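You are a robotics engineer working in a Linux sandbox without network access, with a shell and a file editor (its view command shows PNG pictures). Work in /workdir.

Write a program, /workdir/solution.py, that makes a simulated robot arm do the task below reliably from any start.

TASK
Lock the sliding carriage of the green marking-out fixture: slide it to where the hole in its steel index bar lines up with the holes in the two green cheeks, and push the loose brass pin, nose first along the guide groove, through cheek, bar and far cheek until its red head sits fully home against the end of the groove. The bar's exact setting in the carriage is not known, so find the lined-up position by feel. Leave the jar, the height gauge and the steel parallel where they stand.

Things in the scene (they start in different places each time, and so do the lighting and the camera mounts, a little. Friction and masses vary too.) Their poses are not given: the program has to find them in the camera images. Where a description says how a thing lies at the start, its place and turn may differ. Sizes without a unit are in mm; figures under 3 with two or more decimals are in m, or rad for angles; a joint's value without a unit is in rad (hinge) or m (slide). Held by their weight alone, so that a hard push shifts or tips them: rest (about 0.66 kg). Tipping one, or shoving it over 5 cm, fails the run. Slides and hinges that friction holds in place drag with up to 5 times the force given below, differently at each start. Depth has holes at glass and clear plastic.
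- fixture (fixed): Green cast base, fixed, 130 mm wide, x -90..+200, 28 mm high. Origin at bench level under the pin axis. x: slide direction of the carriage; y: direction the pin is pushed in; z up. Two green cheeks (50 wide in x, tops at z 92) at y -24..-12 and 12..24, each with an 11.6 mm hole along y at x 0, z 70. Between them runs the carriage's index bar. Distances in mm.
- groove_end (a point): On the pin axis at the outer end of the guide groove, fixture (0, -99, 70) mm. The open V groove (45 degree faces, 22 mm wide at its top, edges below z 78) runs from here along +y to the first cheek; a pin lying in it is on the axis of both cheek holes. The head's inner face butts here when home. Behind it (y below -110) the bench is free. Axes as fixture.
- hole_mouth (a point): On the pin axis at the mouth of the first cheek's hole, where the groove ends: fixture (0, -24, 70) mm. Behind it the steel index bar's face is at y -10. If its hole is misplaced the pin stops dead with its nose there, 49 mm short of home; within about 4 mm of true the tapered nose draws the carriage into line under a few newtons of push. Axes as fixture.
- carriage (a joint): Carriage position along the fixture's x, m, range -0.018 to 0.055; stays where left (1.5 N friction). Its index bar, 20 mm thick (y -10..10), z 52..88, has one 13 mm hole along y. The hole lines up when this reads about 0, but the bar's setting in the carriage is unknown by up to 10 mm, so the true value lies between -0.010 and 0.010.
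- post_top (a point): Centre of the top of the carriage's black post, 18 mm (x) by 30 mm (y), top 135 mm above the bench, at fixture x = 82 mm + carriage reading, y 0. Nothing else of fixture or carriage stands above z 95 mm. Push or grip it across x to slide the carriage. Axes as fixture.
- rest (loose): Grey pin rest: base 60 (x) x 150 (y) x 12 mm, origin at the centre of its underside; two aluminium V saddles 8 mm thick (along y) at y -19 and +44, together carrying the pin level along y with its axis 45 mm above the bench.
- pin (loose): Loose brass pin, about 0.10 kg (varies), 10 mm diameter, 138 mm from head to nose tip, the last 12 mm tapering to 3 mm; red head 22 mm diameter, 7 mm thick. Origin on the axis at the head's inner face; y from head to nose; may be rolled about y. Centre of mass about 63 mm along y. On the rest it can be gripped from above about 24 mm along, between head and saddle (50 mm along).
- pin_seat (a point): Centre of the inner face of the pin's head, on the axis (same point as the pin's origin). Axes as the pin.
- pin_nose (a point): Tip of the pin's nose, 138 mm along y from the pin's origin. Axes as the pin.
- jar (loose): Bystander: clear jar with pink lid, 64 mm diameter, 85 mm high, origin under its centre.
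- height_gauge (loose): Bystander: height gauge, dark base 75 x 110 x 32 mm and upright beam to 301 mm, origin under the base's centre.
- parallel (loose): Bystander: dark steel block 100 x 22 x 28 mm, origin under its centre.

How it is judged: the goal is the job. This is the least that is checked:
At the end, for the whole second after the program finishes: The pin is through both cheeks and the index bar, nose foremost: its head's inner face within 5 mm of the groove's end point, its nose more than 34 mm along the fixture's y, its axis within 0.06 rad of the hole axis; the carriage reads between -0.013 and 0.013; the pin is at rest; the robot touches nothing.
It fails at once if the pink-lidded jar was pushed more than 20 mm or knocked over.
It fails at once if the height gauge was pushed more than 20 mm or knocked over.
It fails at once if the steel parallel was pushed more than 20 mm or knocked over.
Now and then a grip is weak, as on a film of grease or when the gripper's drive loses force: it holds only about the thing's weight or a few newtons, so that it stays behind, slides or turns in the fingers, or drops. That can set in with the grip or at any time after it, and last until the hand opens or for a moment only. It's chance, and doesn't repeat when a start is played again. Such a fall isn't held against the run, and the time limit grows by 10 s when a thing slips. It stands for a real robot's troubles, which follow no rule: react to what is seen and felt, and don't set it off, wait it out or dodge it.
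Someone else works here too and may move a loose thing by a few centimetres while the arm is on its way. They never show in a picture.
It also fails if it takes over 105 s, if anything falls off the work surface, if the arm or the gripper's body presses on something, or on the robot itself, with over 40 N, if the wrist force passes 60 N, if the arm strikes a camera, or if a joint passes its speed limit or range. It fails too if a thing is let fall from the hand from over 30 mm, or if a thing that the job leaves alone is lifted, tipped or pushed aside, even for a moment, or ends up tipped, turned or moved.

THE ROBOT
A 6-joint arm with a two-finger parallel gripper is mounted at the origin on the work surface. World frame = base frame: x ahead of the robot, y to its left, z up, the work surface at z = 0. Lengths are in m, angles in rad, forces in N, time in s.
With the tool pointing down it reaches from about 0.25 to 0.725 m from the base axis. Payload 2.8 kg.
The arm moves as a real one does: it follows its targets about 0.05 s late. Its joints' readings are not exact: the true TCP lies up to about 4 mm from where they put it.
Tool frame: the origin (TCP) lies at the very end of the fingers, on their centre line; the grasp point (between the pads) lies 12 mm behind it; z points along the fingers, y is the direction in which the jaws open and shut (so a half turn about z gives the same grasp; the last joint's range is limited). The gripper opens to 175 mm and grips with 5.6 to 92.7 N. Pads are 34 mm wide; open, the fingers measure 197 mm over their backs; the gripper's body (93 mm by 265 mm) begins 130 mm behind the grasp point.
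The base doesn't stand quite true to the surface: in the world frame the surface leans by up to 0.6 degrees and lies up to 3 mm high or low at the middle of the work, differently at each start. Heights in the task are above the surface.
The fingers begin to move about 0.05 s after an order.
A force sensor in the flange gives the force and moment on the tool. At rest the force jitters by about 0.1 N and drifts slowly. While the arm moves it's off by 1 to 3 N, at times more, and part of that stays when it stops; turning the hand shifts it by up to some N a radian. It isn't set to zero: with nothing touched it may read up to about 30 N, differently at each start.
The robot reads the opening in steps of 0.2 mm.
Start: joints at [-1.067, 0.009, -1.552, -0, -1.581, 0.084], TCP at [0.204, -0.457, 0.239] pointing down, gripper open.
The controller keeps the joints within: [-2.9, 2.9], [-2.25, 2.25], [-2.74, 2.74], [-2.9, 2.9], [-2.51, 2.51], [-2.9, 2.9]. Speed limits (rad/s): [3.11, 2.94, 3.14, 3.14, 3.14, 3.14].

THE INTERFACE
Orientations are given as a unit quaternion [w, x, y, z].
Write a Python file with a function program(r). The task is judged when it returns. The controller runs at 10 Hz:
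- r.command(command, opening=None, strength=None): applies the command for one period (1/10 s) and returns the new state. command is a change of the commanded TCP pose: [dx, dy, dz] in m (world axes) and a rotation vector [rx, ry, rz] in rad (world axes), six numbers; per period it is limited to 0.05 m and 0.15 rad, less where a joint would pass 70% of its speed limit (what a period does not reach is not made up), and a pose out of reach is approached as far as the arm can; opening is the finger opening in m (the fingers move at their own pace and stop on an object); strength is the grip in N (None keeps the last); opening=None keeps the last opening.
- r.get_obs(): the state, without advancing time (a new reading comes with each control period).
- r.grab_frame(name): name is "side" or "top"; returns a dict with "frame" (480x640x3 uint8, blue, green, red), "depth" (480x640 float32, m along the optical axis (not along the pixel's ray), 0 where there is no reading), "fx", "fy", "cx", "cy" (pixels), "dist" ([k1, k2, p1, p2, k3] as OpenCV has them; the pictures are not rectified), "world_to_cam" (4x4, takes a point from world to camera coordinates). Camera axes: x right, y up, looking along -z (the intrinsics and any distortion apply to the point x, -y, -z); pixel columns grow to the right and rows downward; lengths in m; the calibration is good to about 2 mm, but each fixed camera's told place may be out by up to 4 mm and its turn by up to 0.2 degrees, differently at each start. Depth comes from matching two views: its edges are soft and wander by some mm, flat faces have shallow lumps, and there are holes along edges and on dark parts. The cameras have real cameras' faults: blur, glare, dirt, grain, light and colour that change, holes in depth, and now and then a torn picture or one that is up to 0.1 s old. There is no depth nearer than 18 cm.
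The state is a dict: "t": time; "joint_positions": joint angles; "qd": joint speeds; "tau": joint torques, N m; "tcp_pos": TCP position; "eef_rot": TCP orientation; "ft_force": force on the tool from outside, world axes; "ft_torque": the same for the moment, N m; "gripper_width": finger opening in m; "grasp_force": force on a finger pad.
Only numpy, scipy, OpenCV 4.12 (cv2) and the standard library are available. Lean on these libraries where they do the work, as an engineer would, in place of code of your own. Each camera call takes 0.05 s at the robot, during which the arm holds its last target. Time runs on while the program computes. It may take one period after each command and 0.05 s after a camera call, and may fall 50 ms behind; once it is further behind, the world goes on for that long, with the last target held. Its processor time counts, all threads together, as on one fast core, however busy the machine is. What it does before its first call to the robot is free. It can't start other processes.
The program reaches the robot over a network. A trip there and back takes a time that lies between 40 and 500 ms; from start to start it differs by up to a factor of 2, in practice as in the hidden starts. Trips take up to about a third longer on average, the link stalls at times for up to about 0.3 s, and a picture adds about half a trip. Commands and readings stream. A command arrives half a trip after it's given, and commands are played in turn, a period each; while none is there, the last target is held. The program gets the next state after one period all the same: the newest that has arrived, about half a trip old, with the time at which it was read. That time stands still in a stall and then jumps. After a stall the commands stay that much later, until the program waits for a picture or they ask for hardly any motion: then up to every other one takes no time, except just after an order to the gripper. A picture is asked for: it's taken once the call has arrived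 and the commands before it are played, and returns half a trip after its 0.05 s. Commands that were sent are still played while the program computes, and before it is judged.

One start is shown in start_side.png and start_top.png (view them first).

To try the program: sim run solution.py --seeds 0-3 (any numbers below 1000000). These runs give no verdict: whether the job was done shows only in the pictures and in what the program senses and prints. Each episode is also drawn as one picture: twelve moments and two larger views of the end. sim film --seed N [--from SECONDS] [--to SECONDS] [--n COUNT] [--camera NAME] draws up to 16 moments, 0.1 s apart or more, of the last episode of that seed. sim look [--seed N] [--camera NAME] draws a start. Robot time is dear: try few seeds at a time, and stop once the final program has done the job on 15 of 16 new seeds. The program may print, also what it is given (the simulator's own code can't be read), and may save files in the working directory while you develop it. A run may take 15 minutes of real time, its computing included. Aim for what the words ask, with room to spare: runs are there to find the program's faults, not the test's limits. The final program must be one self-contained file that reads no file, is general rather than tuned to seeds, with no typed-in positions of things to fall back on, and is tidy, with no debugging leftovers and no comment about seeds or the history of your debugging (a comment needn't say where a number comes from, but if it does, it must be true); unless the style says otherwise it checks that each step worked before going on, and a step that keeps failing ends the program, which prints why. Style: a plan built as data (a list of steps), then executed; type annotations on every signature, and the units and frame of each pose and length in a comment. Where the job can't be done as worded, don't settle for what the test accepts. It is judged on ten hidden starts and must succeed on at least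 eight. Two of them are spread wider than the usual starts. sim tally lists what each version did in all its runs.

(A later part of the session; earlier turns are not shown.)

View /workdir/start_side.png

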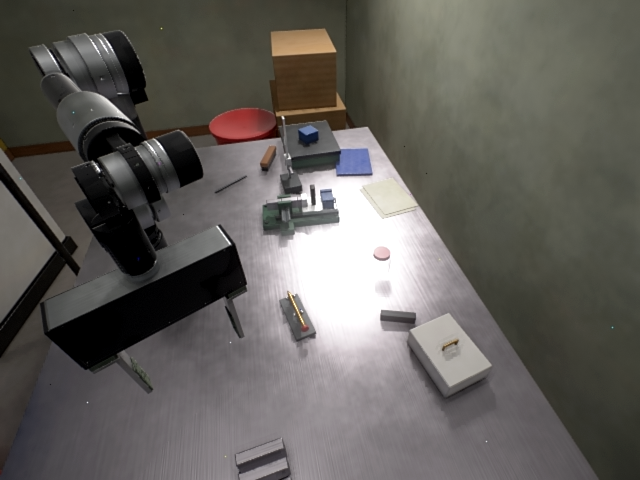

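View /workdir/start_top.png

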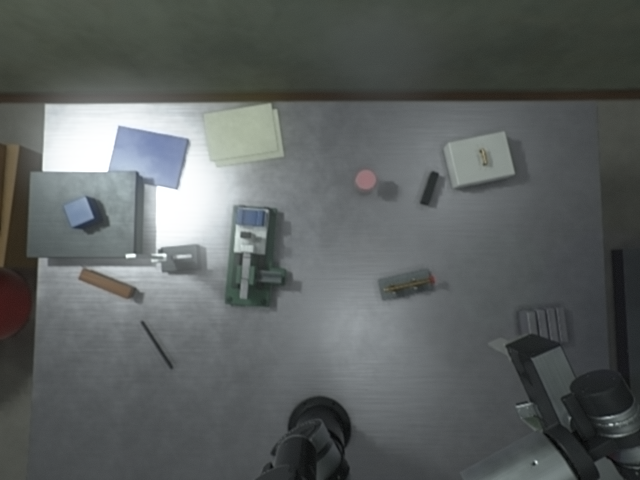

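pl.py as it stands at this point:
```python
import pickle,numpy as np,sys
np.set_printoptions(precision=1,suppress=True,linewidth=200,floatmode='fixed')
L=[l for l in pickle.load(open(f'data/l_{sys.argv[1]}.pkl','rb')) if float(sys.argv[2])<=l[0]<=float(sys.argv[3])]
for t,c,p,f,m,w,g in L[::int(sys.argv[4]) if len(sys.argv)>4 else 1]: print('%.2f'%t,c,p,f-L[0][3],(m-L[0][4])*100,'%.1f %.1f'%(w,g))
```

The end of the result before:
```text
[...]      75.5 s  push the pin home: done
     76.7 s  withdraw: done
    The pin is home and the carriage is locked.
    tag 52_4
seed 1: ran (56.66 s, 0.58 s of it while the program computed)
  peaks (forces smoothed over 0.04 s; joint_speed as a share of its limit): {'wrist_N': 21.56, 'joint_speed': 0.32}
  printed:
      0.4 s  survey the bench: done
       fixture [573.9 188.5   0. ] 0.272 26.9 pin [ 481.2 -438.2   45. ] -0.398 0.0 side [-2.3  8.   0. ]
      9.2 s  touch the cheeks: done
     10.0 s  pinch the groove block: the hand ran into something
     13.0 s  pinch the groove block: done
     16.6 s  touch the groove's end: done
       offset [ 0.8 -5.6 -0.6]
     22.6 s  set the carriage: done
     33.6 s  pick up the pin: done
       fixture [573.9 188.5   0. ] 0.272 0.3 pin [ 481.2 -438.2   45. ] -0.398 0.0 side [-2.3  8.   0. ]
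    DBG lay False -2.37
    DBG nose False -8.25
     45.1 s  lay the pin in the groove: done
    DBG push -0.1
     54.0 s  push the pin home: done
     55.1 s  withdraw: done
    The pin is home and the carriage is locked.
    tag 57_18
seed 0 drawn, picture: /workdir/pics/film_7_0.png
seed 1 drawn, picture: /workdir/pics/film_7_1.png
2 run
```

View /workdir/pics/film_7_0.png

```bash
cd /workdir; python3 pl.py 57_18 7.3 13; echo; python3 pl.py 52_4 39 51
```

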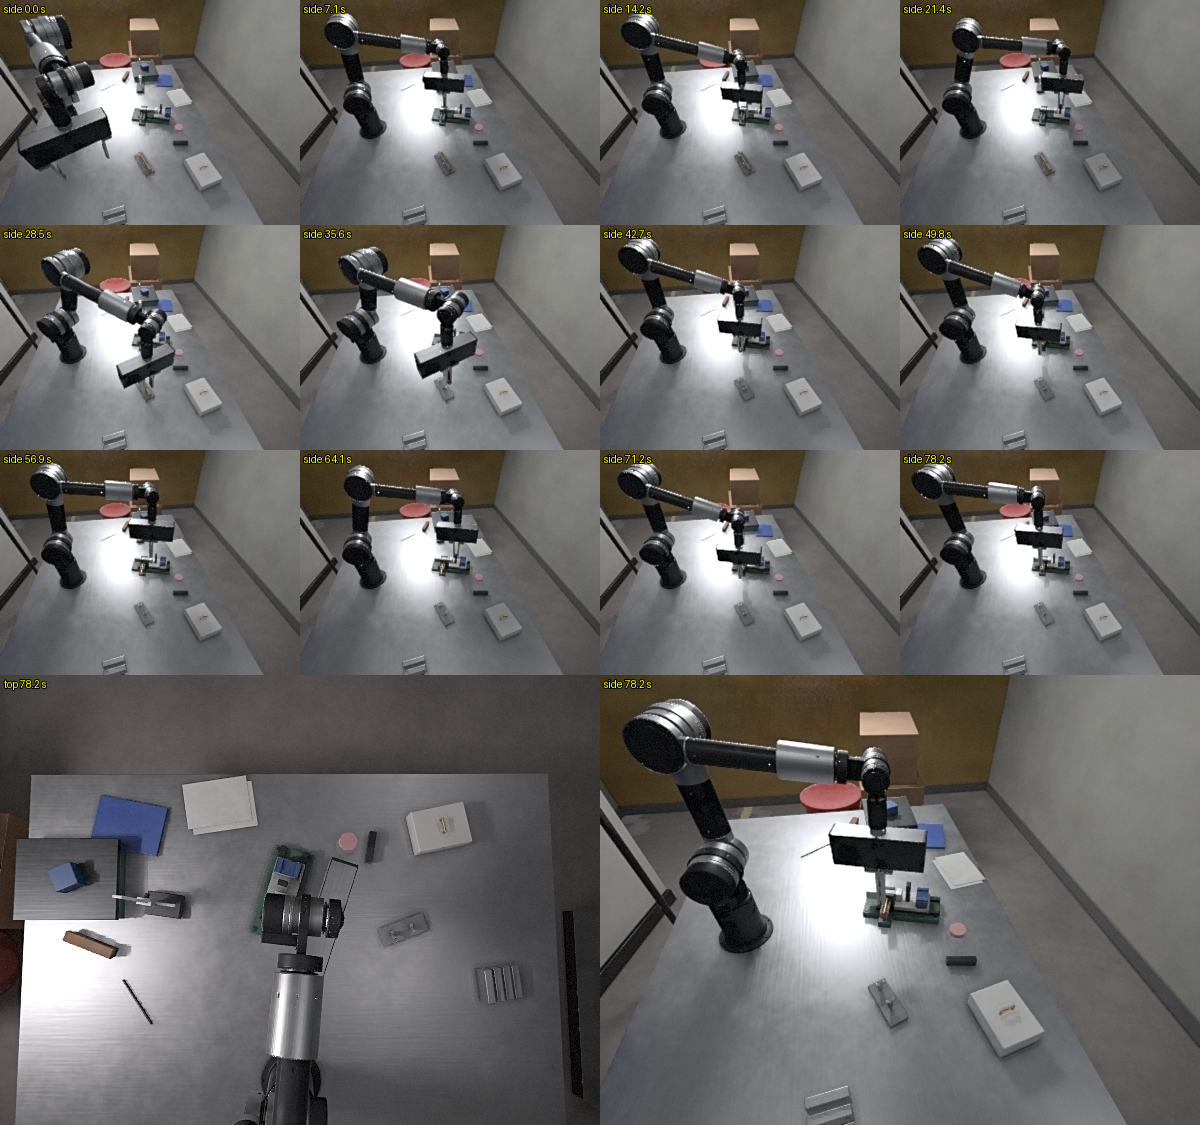

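```text
7.35 [  0.7   5.6 101.1] [  1.6   5.6 102.8] [0.0 0.0 0.0] [0.0 0.0 0.0] 0.4 0.0
7.45 [  0.7   5.6 101.0] [  1.3   5.5 102.4] [ 0.5  0.2 -0.0] [0.9 1.0 1.8] 0.4 0.0
7.54 [  0.7   5.6 100.2] [  1.2   5.5 102.2] [0.2 0.3 0.0] [1.6 0.8 1.3] 0.4 0.0
7.65 [ 0.7  5.6 99.8] [  1.2   5.5 101.7] [0.6 0.1 0.2] [ 1.4 -1.3  1.4] 0.4 0.0
7.74 [ 0.7  5.6 99.6] [  1.0   5.5 101.0] [0.7 0.1 0.5] [0.5 2.2 1.2] 0.4 0.0
7.86 [ 0.7  5.6 99.1] [  0.8   5.5 100.2] [ 0.7 -0.1  0.1] [-2.3  1.0  1.2] 0.4 0.0
7.95 [ 0.7  5.6 98.4] [ 0.8  5.7 99.7] [0.8 0.0 0.3] [0.8 0.2 2.5] 0.4 0.0
8.05 [ 0.7  5.6 97.6] [ 0.7  5.7 98.9] [0.6 0.6 0.2] [0.8 1.1 0.9] 0.4 0.0
8.15 [ 0.7  5.6 97.1] [ 0.6  5.7 98.0] [0.7 0.4 0.3] [-0.4  0.6  1.0] 0.4 0.0
8.25 [ 0.7  5.6 96.3] [ 0.6  5.7 97.4] [0.5 0.4 0.0] [ 0.4 -0.5  0.6] 0.4 0.0
8.35 [ 0.7  5.6 95.5] [ 0.7  5.7 96.7] [0.4 0.2 0.2] [ 0.6 -0.0  0.9] 0.4 0.0
8.45 [ 0.7  5.6 94.8] [ 0.7  5.7 95.9] [ 0.8  0.4 -0.2] [ 0.9 -0.5  2.5] 0.4 0.0
8.53 [ 0.7  5.6 94.1] [ 0.6  5.7 95.3] [ 0.5  0.5 -0.1] [1.1 0.2 0.9] 0.4 0.0
8.63 [ 0.7  5.6 93.3] [ 0.6  5.7 94.5] [0.3 0.6 0.3] [0.2 0.3 2.2] 0.4 0.0
8.74 [ 0.7  5.6 92.7] [ 0.7  5.7 93.8] [0.6 0.2 0.1] [ 0.3 -0.0  1.3] 0.4 0.0
8.85 [ 0.7  5.6 91.9] [ 0.6  5.7 93.0] [0.6 0.4 0.2] [1.0 0.3 2.2] 0.4 0.0
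8.96 [ 0.7  5.6 91.2] [ 0.7  5.7 92.2] [ 0.2  0.6 -0.1] [ 0.3 -0.4  1.6] 0.4 0.0
9.06 [ 0.7  5.6 90.4] [ 0.7  5.7 92.1] [-1.6  0.6  7.7] [12.4 60.2  4.9] 0.4 3.9
9.13 [ 0.7  5.6 89.6] [ 0.7  5.7 92.0] [-2.7  0.8 13.6] [26.8 98.7  4.7] 0.4 6.8
9.24 [ 0.7  5.6 89.6] [ 0.7  5.7 92.0] [-4.6  1.1 20.4] [ 39.1 151.4   8.1] 0.4 10.2
9.32 [ 0.7  5.6 92.0] [ 0.7  5.7 92.0] [-4.7  0.9 21.1] [ 40.3 155.1   7.5] 0.4 10.5
9.45 [ 0.7  5.7 97.0] [ 0.7  5.7 92.0] [-4.7  0.8 20.9] [ 38.6 154.7   7.3] 0.4 10.4
9.53 [  0.7   5.7 102.0] [ 0.5  5.7 92.5] [ 0.6  0.5 -0.3] [ 1.9 -4.4  0.1] 0.4 0.0
9.65 [  0.7  -0.2 102.0] [-0.7  5.6 96.8] [ 0.3 -0.1 -0.2] [-0.1  5.1  0.8] 0.4 0.0
9.73 [  0.7 -15.7 102.0] [  0.5   4.3 100.1] [1.0 1.5 0.9] [12.6 -5.4  2.8] 7.5 0.0
9.83 [  0.7 -34.9 102.0] [  0.9  -6.2 101.2] [0.9 1.7 0.2] [14.7  1.8  0.9] 29.9 0.0
9.94 [  0.7 -50.4 102.0] [  1.0 -27.6 101.7] [ 0.6  0.4 -0.8] [0.3 0.1 1.5] 56.4 0.0
10.04 [  0.7 -56.4 102.0] [  0.4 -46.3 102.0] [ 1.1 -0.9 -0.1] [-8.3  2.4  2.3] 64.0 0.0
10.16 [  1.0 -27.6 101.7] [  0.8 -57.0 103.1] [ 0.3 -8.3  0.6] [-87.2   0.8   3.5] 65.0 0.0
10.21 [  0.8 -32.3 101.8] [  1.1 -51.9 103.2] [ 0.2 -7.1  0.3] [-71.5   2.8  -0.1] 65.0 0.0
10.34 [  0.6 -41.6 101.9] [  1.8 -29.4 103.0] [0.9 3.4 0.1] [37.5 -1.5  0.9] 65.0 0.0
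10.43 [  0.4 -46.3 102.0] [  1.7 -35.3 103.0] [0.8 1.4 0.5] [ 9.3 -0.7  2.1] 65.0 0.0
10.54 [  0.5 -48.8 102.0] [  1.4 -44.8 103.1] [ 0.2 -0.5 -0.7] [-8.0  0.5  0.6] 65.0 0.0
10.63 [  0.6 -53.9 102.0] [  1.1 -48.4 103.0] [ 0.6  0.1 -0.6] [-2.7  1.5  1.7] 65.0 0.0
10.75 [  0.7 -56.4 102.0] [  0.9 -52.5 103.1] [ 0.7  0.6 -0.3] [-0.4  0.9  2.2] 65.0 0.0
10.85 [  0.7 -56.4 100.1] [  0.7 -56.0 103.0] [0.6 0.5 0.4] [-4.4  0.1  1.1] 65.0 0.0
10.95 [  0.7 -56.4  94.8] [  0.4 -56.7 102.2] [1.2 0.8 0.9] [ 2.2 -5.8  2.1] 65.0 0.0
11.05 [  0.7 -56.4  87.2] [  0.3 -56.7  97.6] [0.3 0.5 1.1] [0.6 0.5 1.7] 65.0 0.0
11.11 [  0.7 -56.4  78.8] [  0.4 -56.8  93.2] [0.6 0.4 0.7] [ 0.8 -0.7  2.0] 65.0 0.0
11.25 [  0.7 -56.4  71.2] [  0.0 -56.9  80.4] [1.0 0.3 0.1] [-1.0 -1.7  0.4] 65.0 0.0
11.35 [  0.7 -56.4  65.9] [ -0.0 -57.1  72.2] [ 1.2  0.6 -0.6] [ 1.8 -2.8  0.1] 65.0 0.0
11.43 [  0.7 -56.4  64.0] [ -0.1 -57.1  67.1] [-0.1  0.2 -0.6] [ 0.5 -0.1  2.2] 65.0 0.0
11.55 [  0.7 -56.4  64.0] [  0.1 -57.1  63.8] [ 0.8  0.3 -0.2] [1.3 0.3 0.2] 65.0 0.0
11.63 [  0.7 -56.4  64.0] [  0.3 -57.2  63.7] [ 0.6  0.4 -0.1] [0.4 0.4 0.8] 65.0 0.0
11.75 [  0.7 -56.4  64.0] [  0.3 -57.0  63.7] [ 0.8  0.5 -0.1] [1.7 0.0 1.9] 65.0 0.0
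11.85 [  0.7 -56.4  64.0] [  0.3 -56.8  63.7] [0.5 0.0 0.1] [ 0.0 -0.1  1.3] 65.0 0.0
11.93 [  0.7 -56.4  64.0] [  0.3 -56.7  63.7] [0.5 0.1 0.1] [ 0.2 -0.7  0.6] 65.0 0.0
12.05 [  0.7 -56.4  64.0] [  0.3 -56.6  63.7] [ 0.4  0.0 -0.0] [0.9 0.3 0.7] 65.0 0.0
12.11 [  0.7 -56.4  64.0] [  0.4 -56.5  63.7] [ 0.3 -0.2 -0.1] [1.4 0.5 1.9] 62.1 0.0
12.25 [  0.7 -56.4  64.0] [  0.3 -56.5  63.7] [ 1.8  0.1 -0.1] [ 2.9 22.4  2.4] 31.6 1.1
12.34 [  0.7 -56.4  64.0] [  0.0 -56.5  63.7] [-5.2  0.3  2.1] [ 10.5 167.0  11.0] 30.7 5.9
12.45 [  0.7 -56.4  64.0] [ -0.0 -56.5  63.7] [-5.5  0.3  2.5] [ 10.8 169.3   8.5] 30.7 6.0
12.54 [  0.7 -56.4  64.0] [  0.0 -56.5  63.7] [-5.7  0.5  2.2] [ 10.4 168.5   8.9] 30.7 6.0
12.64 [  0.7 -56.4  64.0] [ -0.0 -56.5  63.7] [-5.5  0.6  3.4] [ 10.3 219.2  20.6] 30.1 19.8
12.75 [  0.7 -56.4  64.0] [  0.3 -56.5  63.7] [-0.1  0.2 -0.3] [-1.8  3.3  1.5] 40.3 0.0
12.85 [  0.7 -56.4  64.0] [  0.3 -56.5  63.7] [0.6 0.5 0.3] [0.4 1.2 1.9] 48.9 0.0
12.93 [  0.7 -56.4  64.0] [  0.3 -56.5  63.7] [0.4 0.4 0.1] [ 0.3 -0.3  1.5] 49.7 0.0

39.01 [  -0.0 -149.5   71.2] [  -0.1 -149.5   71.2] [0.0 0.0 0.0] [0.0 0.0 0.0] 9.4 30.0
39.14 [  -0.0 -149.5   71.2] [  -0.1 -149.5   71.2] [-0.1  0.4  0.1] [0.7 0.1 1.0] 9.4 30.0
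39.19 [  -0.0 -149.5   70.6] [  -0.1 -149.5   71.2] [ 0.0  0.3 -0.2] [0.4 1.6 0.3] 9.4 30.0
39.34 [  -0.0 -149.5   70.0] [   0.1 -149.5   71.2] [-0.1  0.5  0.2] [ 0.8  1.2 -0.1] 9.4 30.0
39.43 [  -0.0 -149.5   69.3] [   0.3 -149.4   70.9] [0.0 0.1 0.2] [-0.7  0.5  0.7] 9.4 30.0
39.54 [  -0.0 -149.5   69.2] [   0.3 -149.4   70.3] [-0.2 -0.0  0.0] [-0.7  0.1  1.9] 9.4 30.0
39.60 [  -0.0 -149.5   68.9] [   0.1 -149.5   69.9] [-0.3  0.5 -0.0] [-0.4  2.1  0.9] 9.4 30.0
39.73 [  -0.0 -149.5   68.3] [   0.1 -149.6   69.4] [-0.1  0.2  0.4] [-0.5 -0.5  1.7] 9.4 30.0
39.83 [  -0.0 -149.5   67.9] [   0.1 -149.6   68.9] [-0.0  0.1  0.1] [0.2 1.2 0.5] 9.4 30.0
39.94 [  -0.0 -149.5   67.4] [  -0.0 -149.6   68.2] [-0.0  0.4 -0.3] [-0.8  2.6  1.1] 9.4 30.0
40.03 [  -0.0 -149.5   66.9] [  -0.0 -149.6   67.8] [-0.2  0.4 -0.3] [-0.7  0.3  0.3] 9.4 30.0
40.14 [  -0.0 -149.5   66.3] [   0.0 -149.6   67.3] [-0.1 -0.0 -0.0] [0.6 2.3 0.8] 9.4 30.0
40.21 [  -0.0 -149.5   65.8] [   0.0 -149.6   66.9] [-0.1  0.1 -0.0] [-0.2  0.7  1.9] 9.4 30.0
40.33 [  -0.0 -149.5   65.3] [  -0.0 -149.6   66.2] [ 0.1  0.1 -0.3] [-1.4  1.8  2.5] 9.4 30.0
40.42 [  -0.0 -149.5   64.9] [  -0.0 -149.6   65.8] [-0.3  0.2  0.2] [-0.9  1.1  0.5] 9.4 30.0
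40.53 [  -0.0 -149.5   64.3] [  -0.0 -149.6   65.3] [-0.1  0.2  0.1] [0.1 1.3 2.3] 9.4 30.0
40.63 [  -0.0 -149.5   63.8] [   0.0 -149.6   64.8] [-0.4  0.3  0.4] [ 1.8  0.9 -0.6] 9.4 30.0
40.72 [  -0.0 -149.5   63.3] [  -0.0 -149.6   64.3] [-0.4  0.1  0.3] [-1.4  0.9  0.1] 9.4 30.0
40.83 [  -0.0 -149.5   62.8] [  -0.0 -149.6   63.7] [-0.4  0.3 -0.2] [-0.6  0.8 -0.1] 9.4 30.0
40.94 [  -0.0 -149.5   62.3] [  -0.0 -149.6   63.2] [-0.6  0.1  0.2] [0.3 1.8 1.3] 9.4 30.0
41.02 [  -0.0 -149.5   61.7] [  -0.0 -149.6   62.8] [-0.5  0.3  0.1] [1.4 2.4 1.5] 9.4 30.0
41.13 [  -0.0 -149.5   61.2] [  -0.0 -149.5   62.2] [-0.2  0.3  0.1] [ 1.3  1.1 -0.2] 9.4 30.0
41.22 [  -0.0 -149.5   60.8] [  -0.1 -149.4   61.7] [-0.4 -0.1  0.3] [3.7 7.8 2.6] 9.4 30.0
41.34 [  -0.0 -149.5   60.2] [  -0.2 -149.4   61.1] [-0.7  0.2  0.8] [ 7.7 18.5  7.2] 9.4 30.0
41.43 [  -0.0 -149.5   59.7] [  -0.1 -149.4   60.8] [-0.9  0.1  1.3] [11.0 26.3  9.0] 9.4 30.0
41.53 [  -0.0 -149.5   59.7] [  -0.2 -149.4   60.3] [-1.6 -0.0  2.1] [19.5 38.6 14.1] 9.4 30.0
41.62 [  -0.0 -149.5   61.1] [  -0.2 -149.4   59.9] [-1.9  0.2  2.2] [23.5 44.6 15.6] 9.4 30.0
41.74 [  -0.0 -149.5   61.1] [  -0.2 -149.4   59.9] [-1.9  0.2  2.4] [21.1 45.6 15.1] 9.4 30.0
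41.82 [  -0.0 -149.5   61.1] [  -0.2 -149.5   59.9] [-1.9 -0.1  2.4] [21.4 44.0 16.4] 9.4 30.0
41.92 [  -0.0 -149.5   61.1] [  -0.2 -149.5   59.9] [-1.8  0.1  2.4] [20.3 45.8 16.0] 9.4 30.0
42.01 [  -0.0 -148.6   61.1] [  -0.2 -149.5   59.9] [-1.9  0.1  2.6] [20.3 46.6 15.8] 9.4 30.0
42.13 [  -0.0 -147.7   61.1] [  -0.6 -149.4   59.9] [-1.3 -0.6  1.9] [ 5.5 40.2 13.5] 9.4 30.0
42.23 [  -0.0 -146.7   61.1] [  -0.8 -148.7   60.1] [-1.7 -0.5  1.6] [-2.7 43.6 14.3] 9.4 30.0
42.32 [  -0.0 -146.4   61.1] [  -0.6 -147.8   60.4] [-1.4 -0.8  1.0] [-1.4 40.7 14.3] 9.4 30.0
42.44 [  -0.0 -145.7   61.1] [  -0.2 -146.7   60.9] [-1.4 -0.5  1.3] [ 0.8 36.2 12.4] 9.4 30.0
42.52 [  -0.0 -144.8   61.1] [  -0.1 -146.3   61.0] [-1.4 -0.7  1.0] [-3.4 33.9 11.2] 9.4 30.0
42.63 [  -0.0 -143.9   61.1] [  -0.0 -145.5   61.2] [-1.2 -0.7  0.9] [-1.2 29.9 10.7] 9.4 30.0
42.73 [  -0.0 -143.3   61.1] [   0.2 -144.5   61.5] [-1.1 -0.4  0.6] [-0.8 26.5  9.8] 9.4 30.0
42.83 [  -0.0 -142.5   61.1] [   0.2 -143.7   61.6] [-0.6  0.1  0.7] [-0.7 24.1  7.6] 9.4 30.0
42.94 [  -0.0 -141.6   61.1] [   0.3 -143.0   61.8] [-1.2 -0.3  0.3] [-1.3 21.6  6.9] 9.4 30.0
43.04 [  -0.0 -140.7   61.1] [   0.4 -142.1   62.0] [-1.1 -0.3  0.3] [-2.2 19.1  5.7] 9.4 30.0
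43.13 [  -0.0 -140.0   61.1] [   0.4 -141.2   62.1] [-0.7 -0.4  0.5] [-1.6 13.5  5.1] 9.4 30.0
43.20 [  -0.0 -139.1   61.1] [   0.5 -140.6   62.2] [-0.8 -0.0  0.2] [ 0.5 14.2  4.3] 9.4 30.0
43.33 [  -0.0 -138.2   61.1] [   0.2 -139.7   61.8] [-0.7 -0.2  1.0] [ 0.6 18.0  6.3] 9.4 30.0
43.42 [  -0.0 -137.6   61.1] [   0.1 -138.9   61.6] [-1.0 -0.4  0.5] [-1.4 22.8  7.2] 9.4 30.0
43.52 [  -0.0 -136.7   61.1] [  -0.0 -138.1   61.4] [-1.3 -0.5  0.8] [-0.6 25.6  7.3] 9.4 30.0
43.63 [  -0.0 -135.9   61.1] [  -0.0 -137.4   61.4] [-1.1 -0.8  0.8] [-2.8 27.3  8.9] 9.4 30.0
43.73 [  -0.0 -135.1   61.1] [  -0.0 -136.7   61.3] [-1.3 -0.3  0.8] [-1.6 27.9 10.3] 9.4 30.0
43.83 [  -0.0 -134.4   61.1] [  -0.0 -135.9   61.3] [-1.0 -0.4  0.9] [-1.6 28.1  9.5] 9.4 30.0
43.88 [  -0.0 -133.7   61.1] [  -0.0 -135.5   61.3] [-0.9 -0.7  0.8] [-1.9 28.3  8.3] 9.4 30.0
44.00 [  -0.0 -132.9   61.1] [  -0.0 -134.6   61.3] [-1.0 -0.9  0.8] [-3.6 27.7  9.2] 9.4 30.0
44.12 [  -0.0 -132.5   61.1] [   0.0 -133.8   61.3] [-1.0 -0.8  0.8] [-3.5 28.7 10.7] 9.4 30.0
44.22 [  -0.0 -131.6   61.1] [   0.0 -133.2   61.3] [-1.1 -0.5  0.5] [-1.9 33.7 10.0] 9.4 30.0
44.31 [  -0.0 -130.8   61.1] [   0.0 -132.7   61.3] [-1.4 -0.5  0.9] [-7.3 33.9 12.2] 9.4 30.0
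44.43 [  -0.0 -130.2   61.1] [  -0.1 -131.8   61.3] [-1.6 -0.5  0.5] [-9.0 38.3 12.5] 9.4 30.0
44.53 [  -0.0 -129.7   61.1] [  -0.2 -131.0   61.3] [-1.6 -0.6  0.4] [-14.3  42.1  14.8] 9.4 30.0
44.62 [  -0.0 -128.8   61.1] [  -0.2 -130.5   61.2] [-2.0 -1.5  0.6] [-21.1  47.0  16.4] 9.4 30.0
44.74 [  -0.0 -128.0   61.1] [  -0.2 -129.9   61.2] [-2.6 -1.5 -0.3] [-28.8  55.8  17.3] 9.4 30.0
44.84 [  -0.0 -127.5   61.1] [  -0.3 -129.1   61.2] [-2.7 -1.3 -0.4] [-36.7  63.1  22.1] 9.4 30.0
44.92 [  -0.0 -126.9   61.1] [  -0.3 -128.5   61.2] [-2.5 -2.2 -0.4] [-56.4  66.6  22.3] 9.4 30.1
45.01 [  -0.0 -126.1   61.1] [  -0.3 -127.9   61.2] [-2.6 -1.0 -0.4] [-23.5  74.3  25.2] 9.4 30.1
45.14 [  -0.0 -125.5   61.1] [  -0.2 -127.1   61.2] [-3.2 -1.4 -0.8] [-29.4  81.8  28.1] 9.4 30.1
45.24 [  -0.0 -124.9   61.1] [  -0.3 -126.5   61.2] [-3.0 -5.8 -0.5] [-147.0   78.7   25.6] 9.4 30.1
45.33 [  -0.0 -124.1   61.1] [  -0.5 -126.3   61.2] [-2.7 -8.9 -0.6] [-238.5   70.8   22.4] 9.4 30.1
45.41 [  -0.0 -124.1   61.1] [  -0.7 -126.2   61.2] [ -2.5 -11.3  -0.3] [-306.0   65.8   21.2] 9.4 30.1
45.54 [  -0.0 -126.3   61.1] [  -0.7 -126.0   61.2] [ -2.3 -13.8  -0.3] [-363.2   61.4   19.4] 9.4 30.0
45.56 [  -0.0 -126.3   61.1] [  -0.8 -126.0   61.2] [ -2.4 -13.8  -0.1] [-361.9   62.1   19.0] 9.4 30.0
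45.73 [  -0.0 -126.3   61.1] [  -0.7 -126.2   61.2] [-2.1 -8.0  0.1] [-212.6   49.8   17.1] 9.4 30.0
45.83 [  -0.0 -126.3   61.1] [  -0.7 -125.5   61.1] [-0.4 -0.3  0.8] [2.2 6.1 0.5] 25.1 0.0
45.92 [  -0.0 -126.3   61.1] [  -0.7 -125.5   61.2] [-0.3 -0.1  1.3] [3.5 1.0 1.4] 41.4 0.0
46.03 [  -0.0 -126.3   61.1] [  -0.4 -125.4   61.1] [-0.3 -0.3  0.9] [ 3.6  0.7 -0.5] 44.7 0.0
46.12 [  -0.0 -126.3   61.1] [  -0.2 -125.4   61.1] [-0.4 -0.2  1.3] [3.0 0.5 0.7] 44.9 0.0
46.23 [  -0.0 -126.3   61.1] [  -0.1 -125.7   61.2] [-0.5 -0.1  1.1] [2.6 0.3 0.9] 44.9 0.0
46.34 [  -0.0 -132.2   60.8] [   0.1 -126.0   61.2] [-0.6 -0.1  0.9] [2.1 0.5 1.3] 44.9 0.0
46.39 [  -0.0 -147.6   60.0] [   0.1 -126.1   61.2] [-0.5 -0.2  1.1] [ 1.0  2.8 -0.1] 44.9 0.0
46.53 [  -0.0 -166.7   59.1] [   1.0 -131.7   61.4] [0.0 3.0 1.5] [31.8 -1.5  1.0] 44.9 0.0
46.62 [   0.0 -182.1   58.3] [   0.9 -145.4   60.7] [0.5 0.8 0.9] [11.6  1.6 -0.5] 44.9 0.0
46.71 [  -0.0 -188.0   58.0] [   0.9 -161.8   60.1] [-0.9  0.5  1.7] [-7.6 -0.4 -1.0] 44.9 0.0
46.83 [  -0.0 -188.0   58.0] [   0.9 -183.3   59.3] [-0.6 -3.0  1.5] [-40.2   1.0  -0.4] 44.9 0.0
46.92 [  -0.0 -188.0   58.0] [   0.8 -189.5   59.0] [-0.3 -1.2  1.5] [-28.1   1.6  -0.4] 44.9 0.0
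47.04 [  -0.0 -188.0   58.0] [   0.5 -189.7   58.7] [-0.2  0.2  1.4] [-8.5  1.8  0.2] 44.9 0.0
47.10 [  -0.0 -188.0   58.0] [   0.4 -189.2   58.6] [-0.2  0.5  1.7] [-6.6  1.5 -1.3] 44.9 0.0
47.23 [  -0.0 -188.0   58.0] [   0.2 -188.3   58.4] [-0.5  0.4  1.6] [-7.4  0.2 -0.5] 44.9 0.0
47.33 [  -0.0 -188.0   58.0] [   0.1 -188.1   58.4] [-0.3  0.1  1.9] [-9.1  1.1 -0.5] 44.9 0.0
47.44 [  -0.0 -188.0   58.0] [   0.0 -188.0   58.3] [-0.2  0.2  1.7] [-8.9  1.7 -1.4] 44.9 0.0
47.52 [  -0.0 -188.0   58.0] [   0.0 -188.0   58.3] [-0.0 -0.1  1.5] [-8.5  0.4 -2.3] 44.9 0.0
47.63 [  -0.0 -188.0   58.0] [  -0.0 -188.0   58.3] [-0.3  0.0  1.6] [-8.9  0.5 -1.0] 44.9 0.0
47.73 [  -0.0 -188.0   58.0] [   0.0 -187.9   58.3] [-0.4 -0.1  1.5] [-8.7  0.6 -0.7] 29.3 0.0
47.83 [  -0.0 -188.0   58.0] [  -0.0 -188.0   58.3] [-0.2  0.1  1.7] [-8.5  0.3 -0.6] 8.2 0.0
47.89 [  -0.0 -188.0   58.0] [  -0.0 -188.0   58.2] [0.1 0.1 1.6] [-9.9  0.2  0.7] 1.9 0.0
48.02 [  -0.0 -188.0   58.0] [  -0.0 -187.9   58.3] [-0.1  0.3  1.5] [-9.5  0.6 -2.4] 0.4 0.0
48.11 [  -0.0 -188.0   58.0] [  -0.0 -188.0   58.3] [0.1 0.1 1.7] [-9.9  1.4 -0.2] 0.4 0.0
48.22 [  -0.0 -188.0   58.0] [  -0.0 -188.0   58.3] [-0.2  0.2  1.6] [-8.4 -0.5  0.4] 0.4 0.0
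48.34 [  -0.0 -188.0   58.0] [  -0.0 -187.9   58.3] [-0.1  0.2  1.4] [-8.6 -0.6 -0.6] 0.4 0.0
48.43 [  -0.0 -188.0   58.0] [  -0.0 -188.0   58.3] [-0.3 -0.0  1.6] [-8.3  2.0 -0.3] 0.4 0.0
48.52 [  -0.0 -186.7   58.0] [  -0.0 -188.0   58.2] [-0.1  0.2  1.5] [-9.2  1.5  1.5] 0.4 0.0
48.64 [   0.0 -185.5   58.0] [  -0.0 -187.8   58.2] [ 0.0 -0.3  1.4] [-11.7  -0.1  -0.9] 0.4 0.0
48.71 [   0.0 -184.2   58.0] [  -0.0 -187.1   58.3] [-0.0 -0.3  1.8] [-9.5 -0.8 -0.6] 0.4 0.0
48.80 [  -0.0 -183.6   58.0] [  -0.0 -185.8   58.2] [-0.2  0.2  1.5] [-9.3 -0.8 -1.1] 0.4 0.0
48.94 [  -0.0 -182.9   58.0] [  -0.1 -183.9   58.2] [-0.0  0.1  1.2] [-7.5  0.4 -0.5] 0.4 0.0
49.03 [   0.0 -181.6   58.0] [  -0.1 -183.4   58.2] [-0.1 -0.1  1.6] [-9.1 -0.2 -0.5] 0.4 0.0
49.13 [  -0.0 -180.4   58.0] [  -0.1 -182.8   58.2] [-0.3 -0.3  1.9] [-12.0   1.0   0.4] 0.4 0.0
49.20 [  -0.0 -179.2   58.0] [  -0.1 -182.1   58.2] [-0.5 -0.1  1.6] [-11.2   0.8  -0.7] 0.4 0.0
49.30 [   0.0 -178.6   58.0] [  -0.2 -180.7   58.2] [ 0.1 -0.1  1.8] [-10.6   1.0  -1.5] 0.4 0.0
49.44 [  -0.0 -177.9   58.0] [  -0.2 -179.0   58.2] [-0.0 -0.1  1.7] [-7.8  0.3 -1.2] 0.4 0.0
49.53 [  -0.0 -176.6   58.0] [  -0.2 -178.5   58.2] [-0.3 -0.4  1.5] [-9.0  1.4 -2.3] 0.4 0.0
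49.64 [   0.0 -175.3   58.0] [  -0.3 -177.7   58.2] [-0.2 -0.4  1.1] [-11.2   0.7  -1.3] 0.4 0.0
49.74 [  -0.0 -174.3   58.0] [  -0.3 -176.5   58.2] [-0.0 -0.1  1.5] [-9.8  0.9 -0.9] 0.4 0.0
49.82 [   0.0 -173.5   58.0] [  -0.3 -175.5   58.2] [-0.0 -0.1  1.8] [-8.9 -0.7 -0.4] 0.4 0.0
49.94 [  -0.0 -172.3   58.0] [  -0.4 -174.1   58.2] [-0.0 -0.2  1.5] [-9.7 -1.9 -1.8] 0.4 0.0
50.04 [  -0.0 -171.3   58.0] [  -0.4 -173.3   58.2] [ 0.0 -0.1  1.5] [-10.5  -0.2  -0.1] 0.4 0.0
50.13 [   0.0 -170.0   58.0] [  -0.5 -172.3   58.2] [0.1 0.2 1.3] [-7.7 -0.1 -1.7] 0.4 0.0
50.23 [  -0.0 -169.1   58.0] [  -0.4 -171.5   58.1] [-1.1 -5.5  1.7] [-158.3   28.7    6.3] 0.4 2.8
50.33 [  -0.0 -168.1   58.0] [  -0.4 -171.4   58.0] [-2.2 -9.4  2.6] [-256.4   52.9   10.8] 0.4 4.7
50.43 [  -0.0 -167.3   58.0] [  -0.3 -171.2   58.1] [ -2.9 -12.1   2.6] [-326.8   65.9   11.6] 0.4 6.0
50.52 [  -0.0 -167.2   58.0] [  -0.3 -171.1   58.1] [ -3.2 -14.7   2.5] [-400.2   77.9   13.5] 0.4 7.4
50.63 [   0.0 -167.0   58.0] [  -0.3 -171.0   58.1] [ -3.1 -16.7   3.2] [-455.7   85.4   14.6] 0.4 8.4
50.73 [  -0.0 -166.9   58.0] [  -0.3 -170.9   58.1] [ -3.6 -17.1   3.3] [-461.3   87.4   15.6] 0.4 8.5
50.73 [  -0.0 -166.9   58.0] [  -0.3 -170.9   58.1] [ -3.6 -17.1   3.3] [-461.3   87.4   15.6] 0.4 8.5
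50.94 [   0.0 -170.9   58.0] [  -0.3 -170.9   58.1] [ -3.5 -17.7   3.4] [-477.1   90.7   14.9] 0.4 8.8
```

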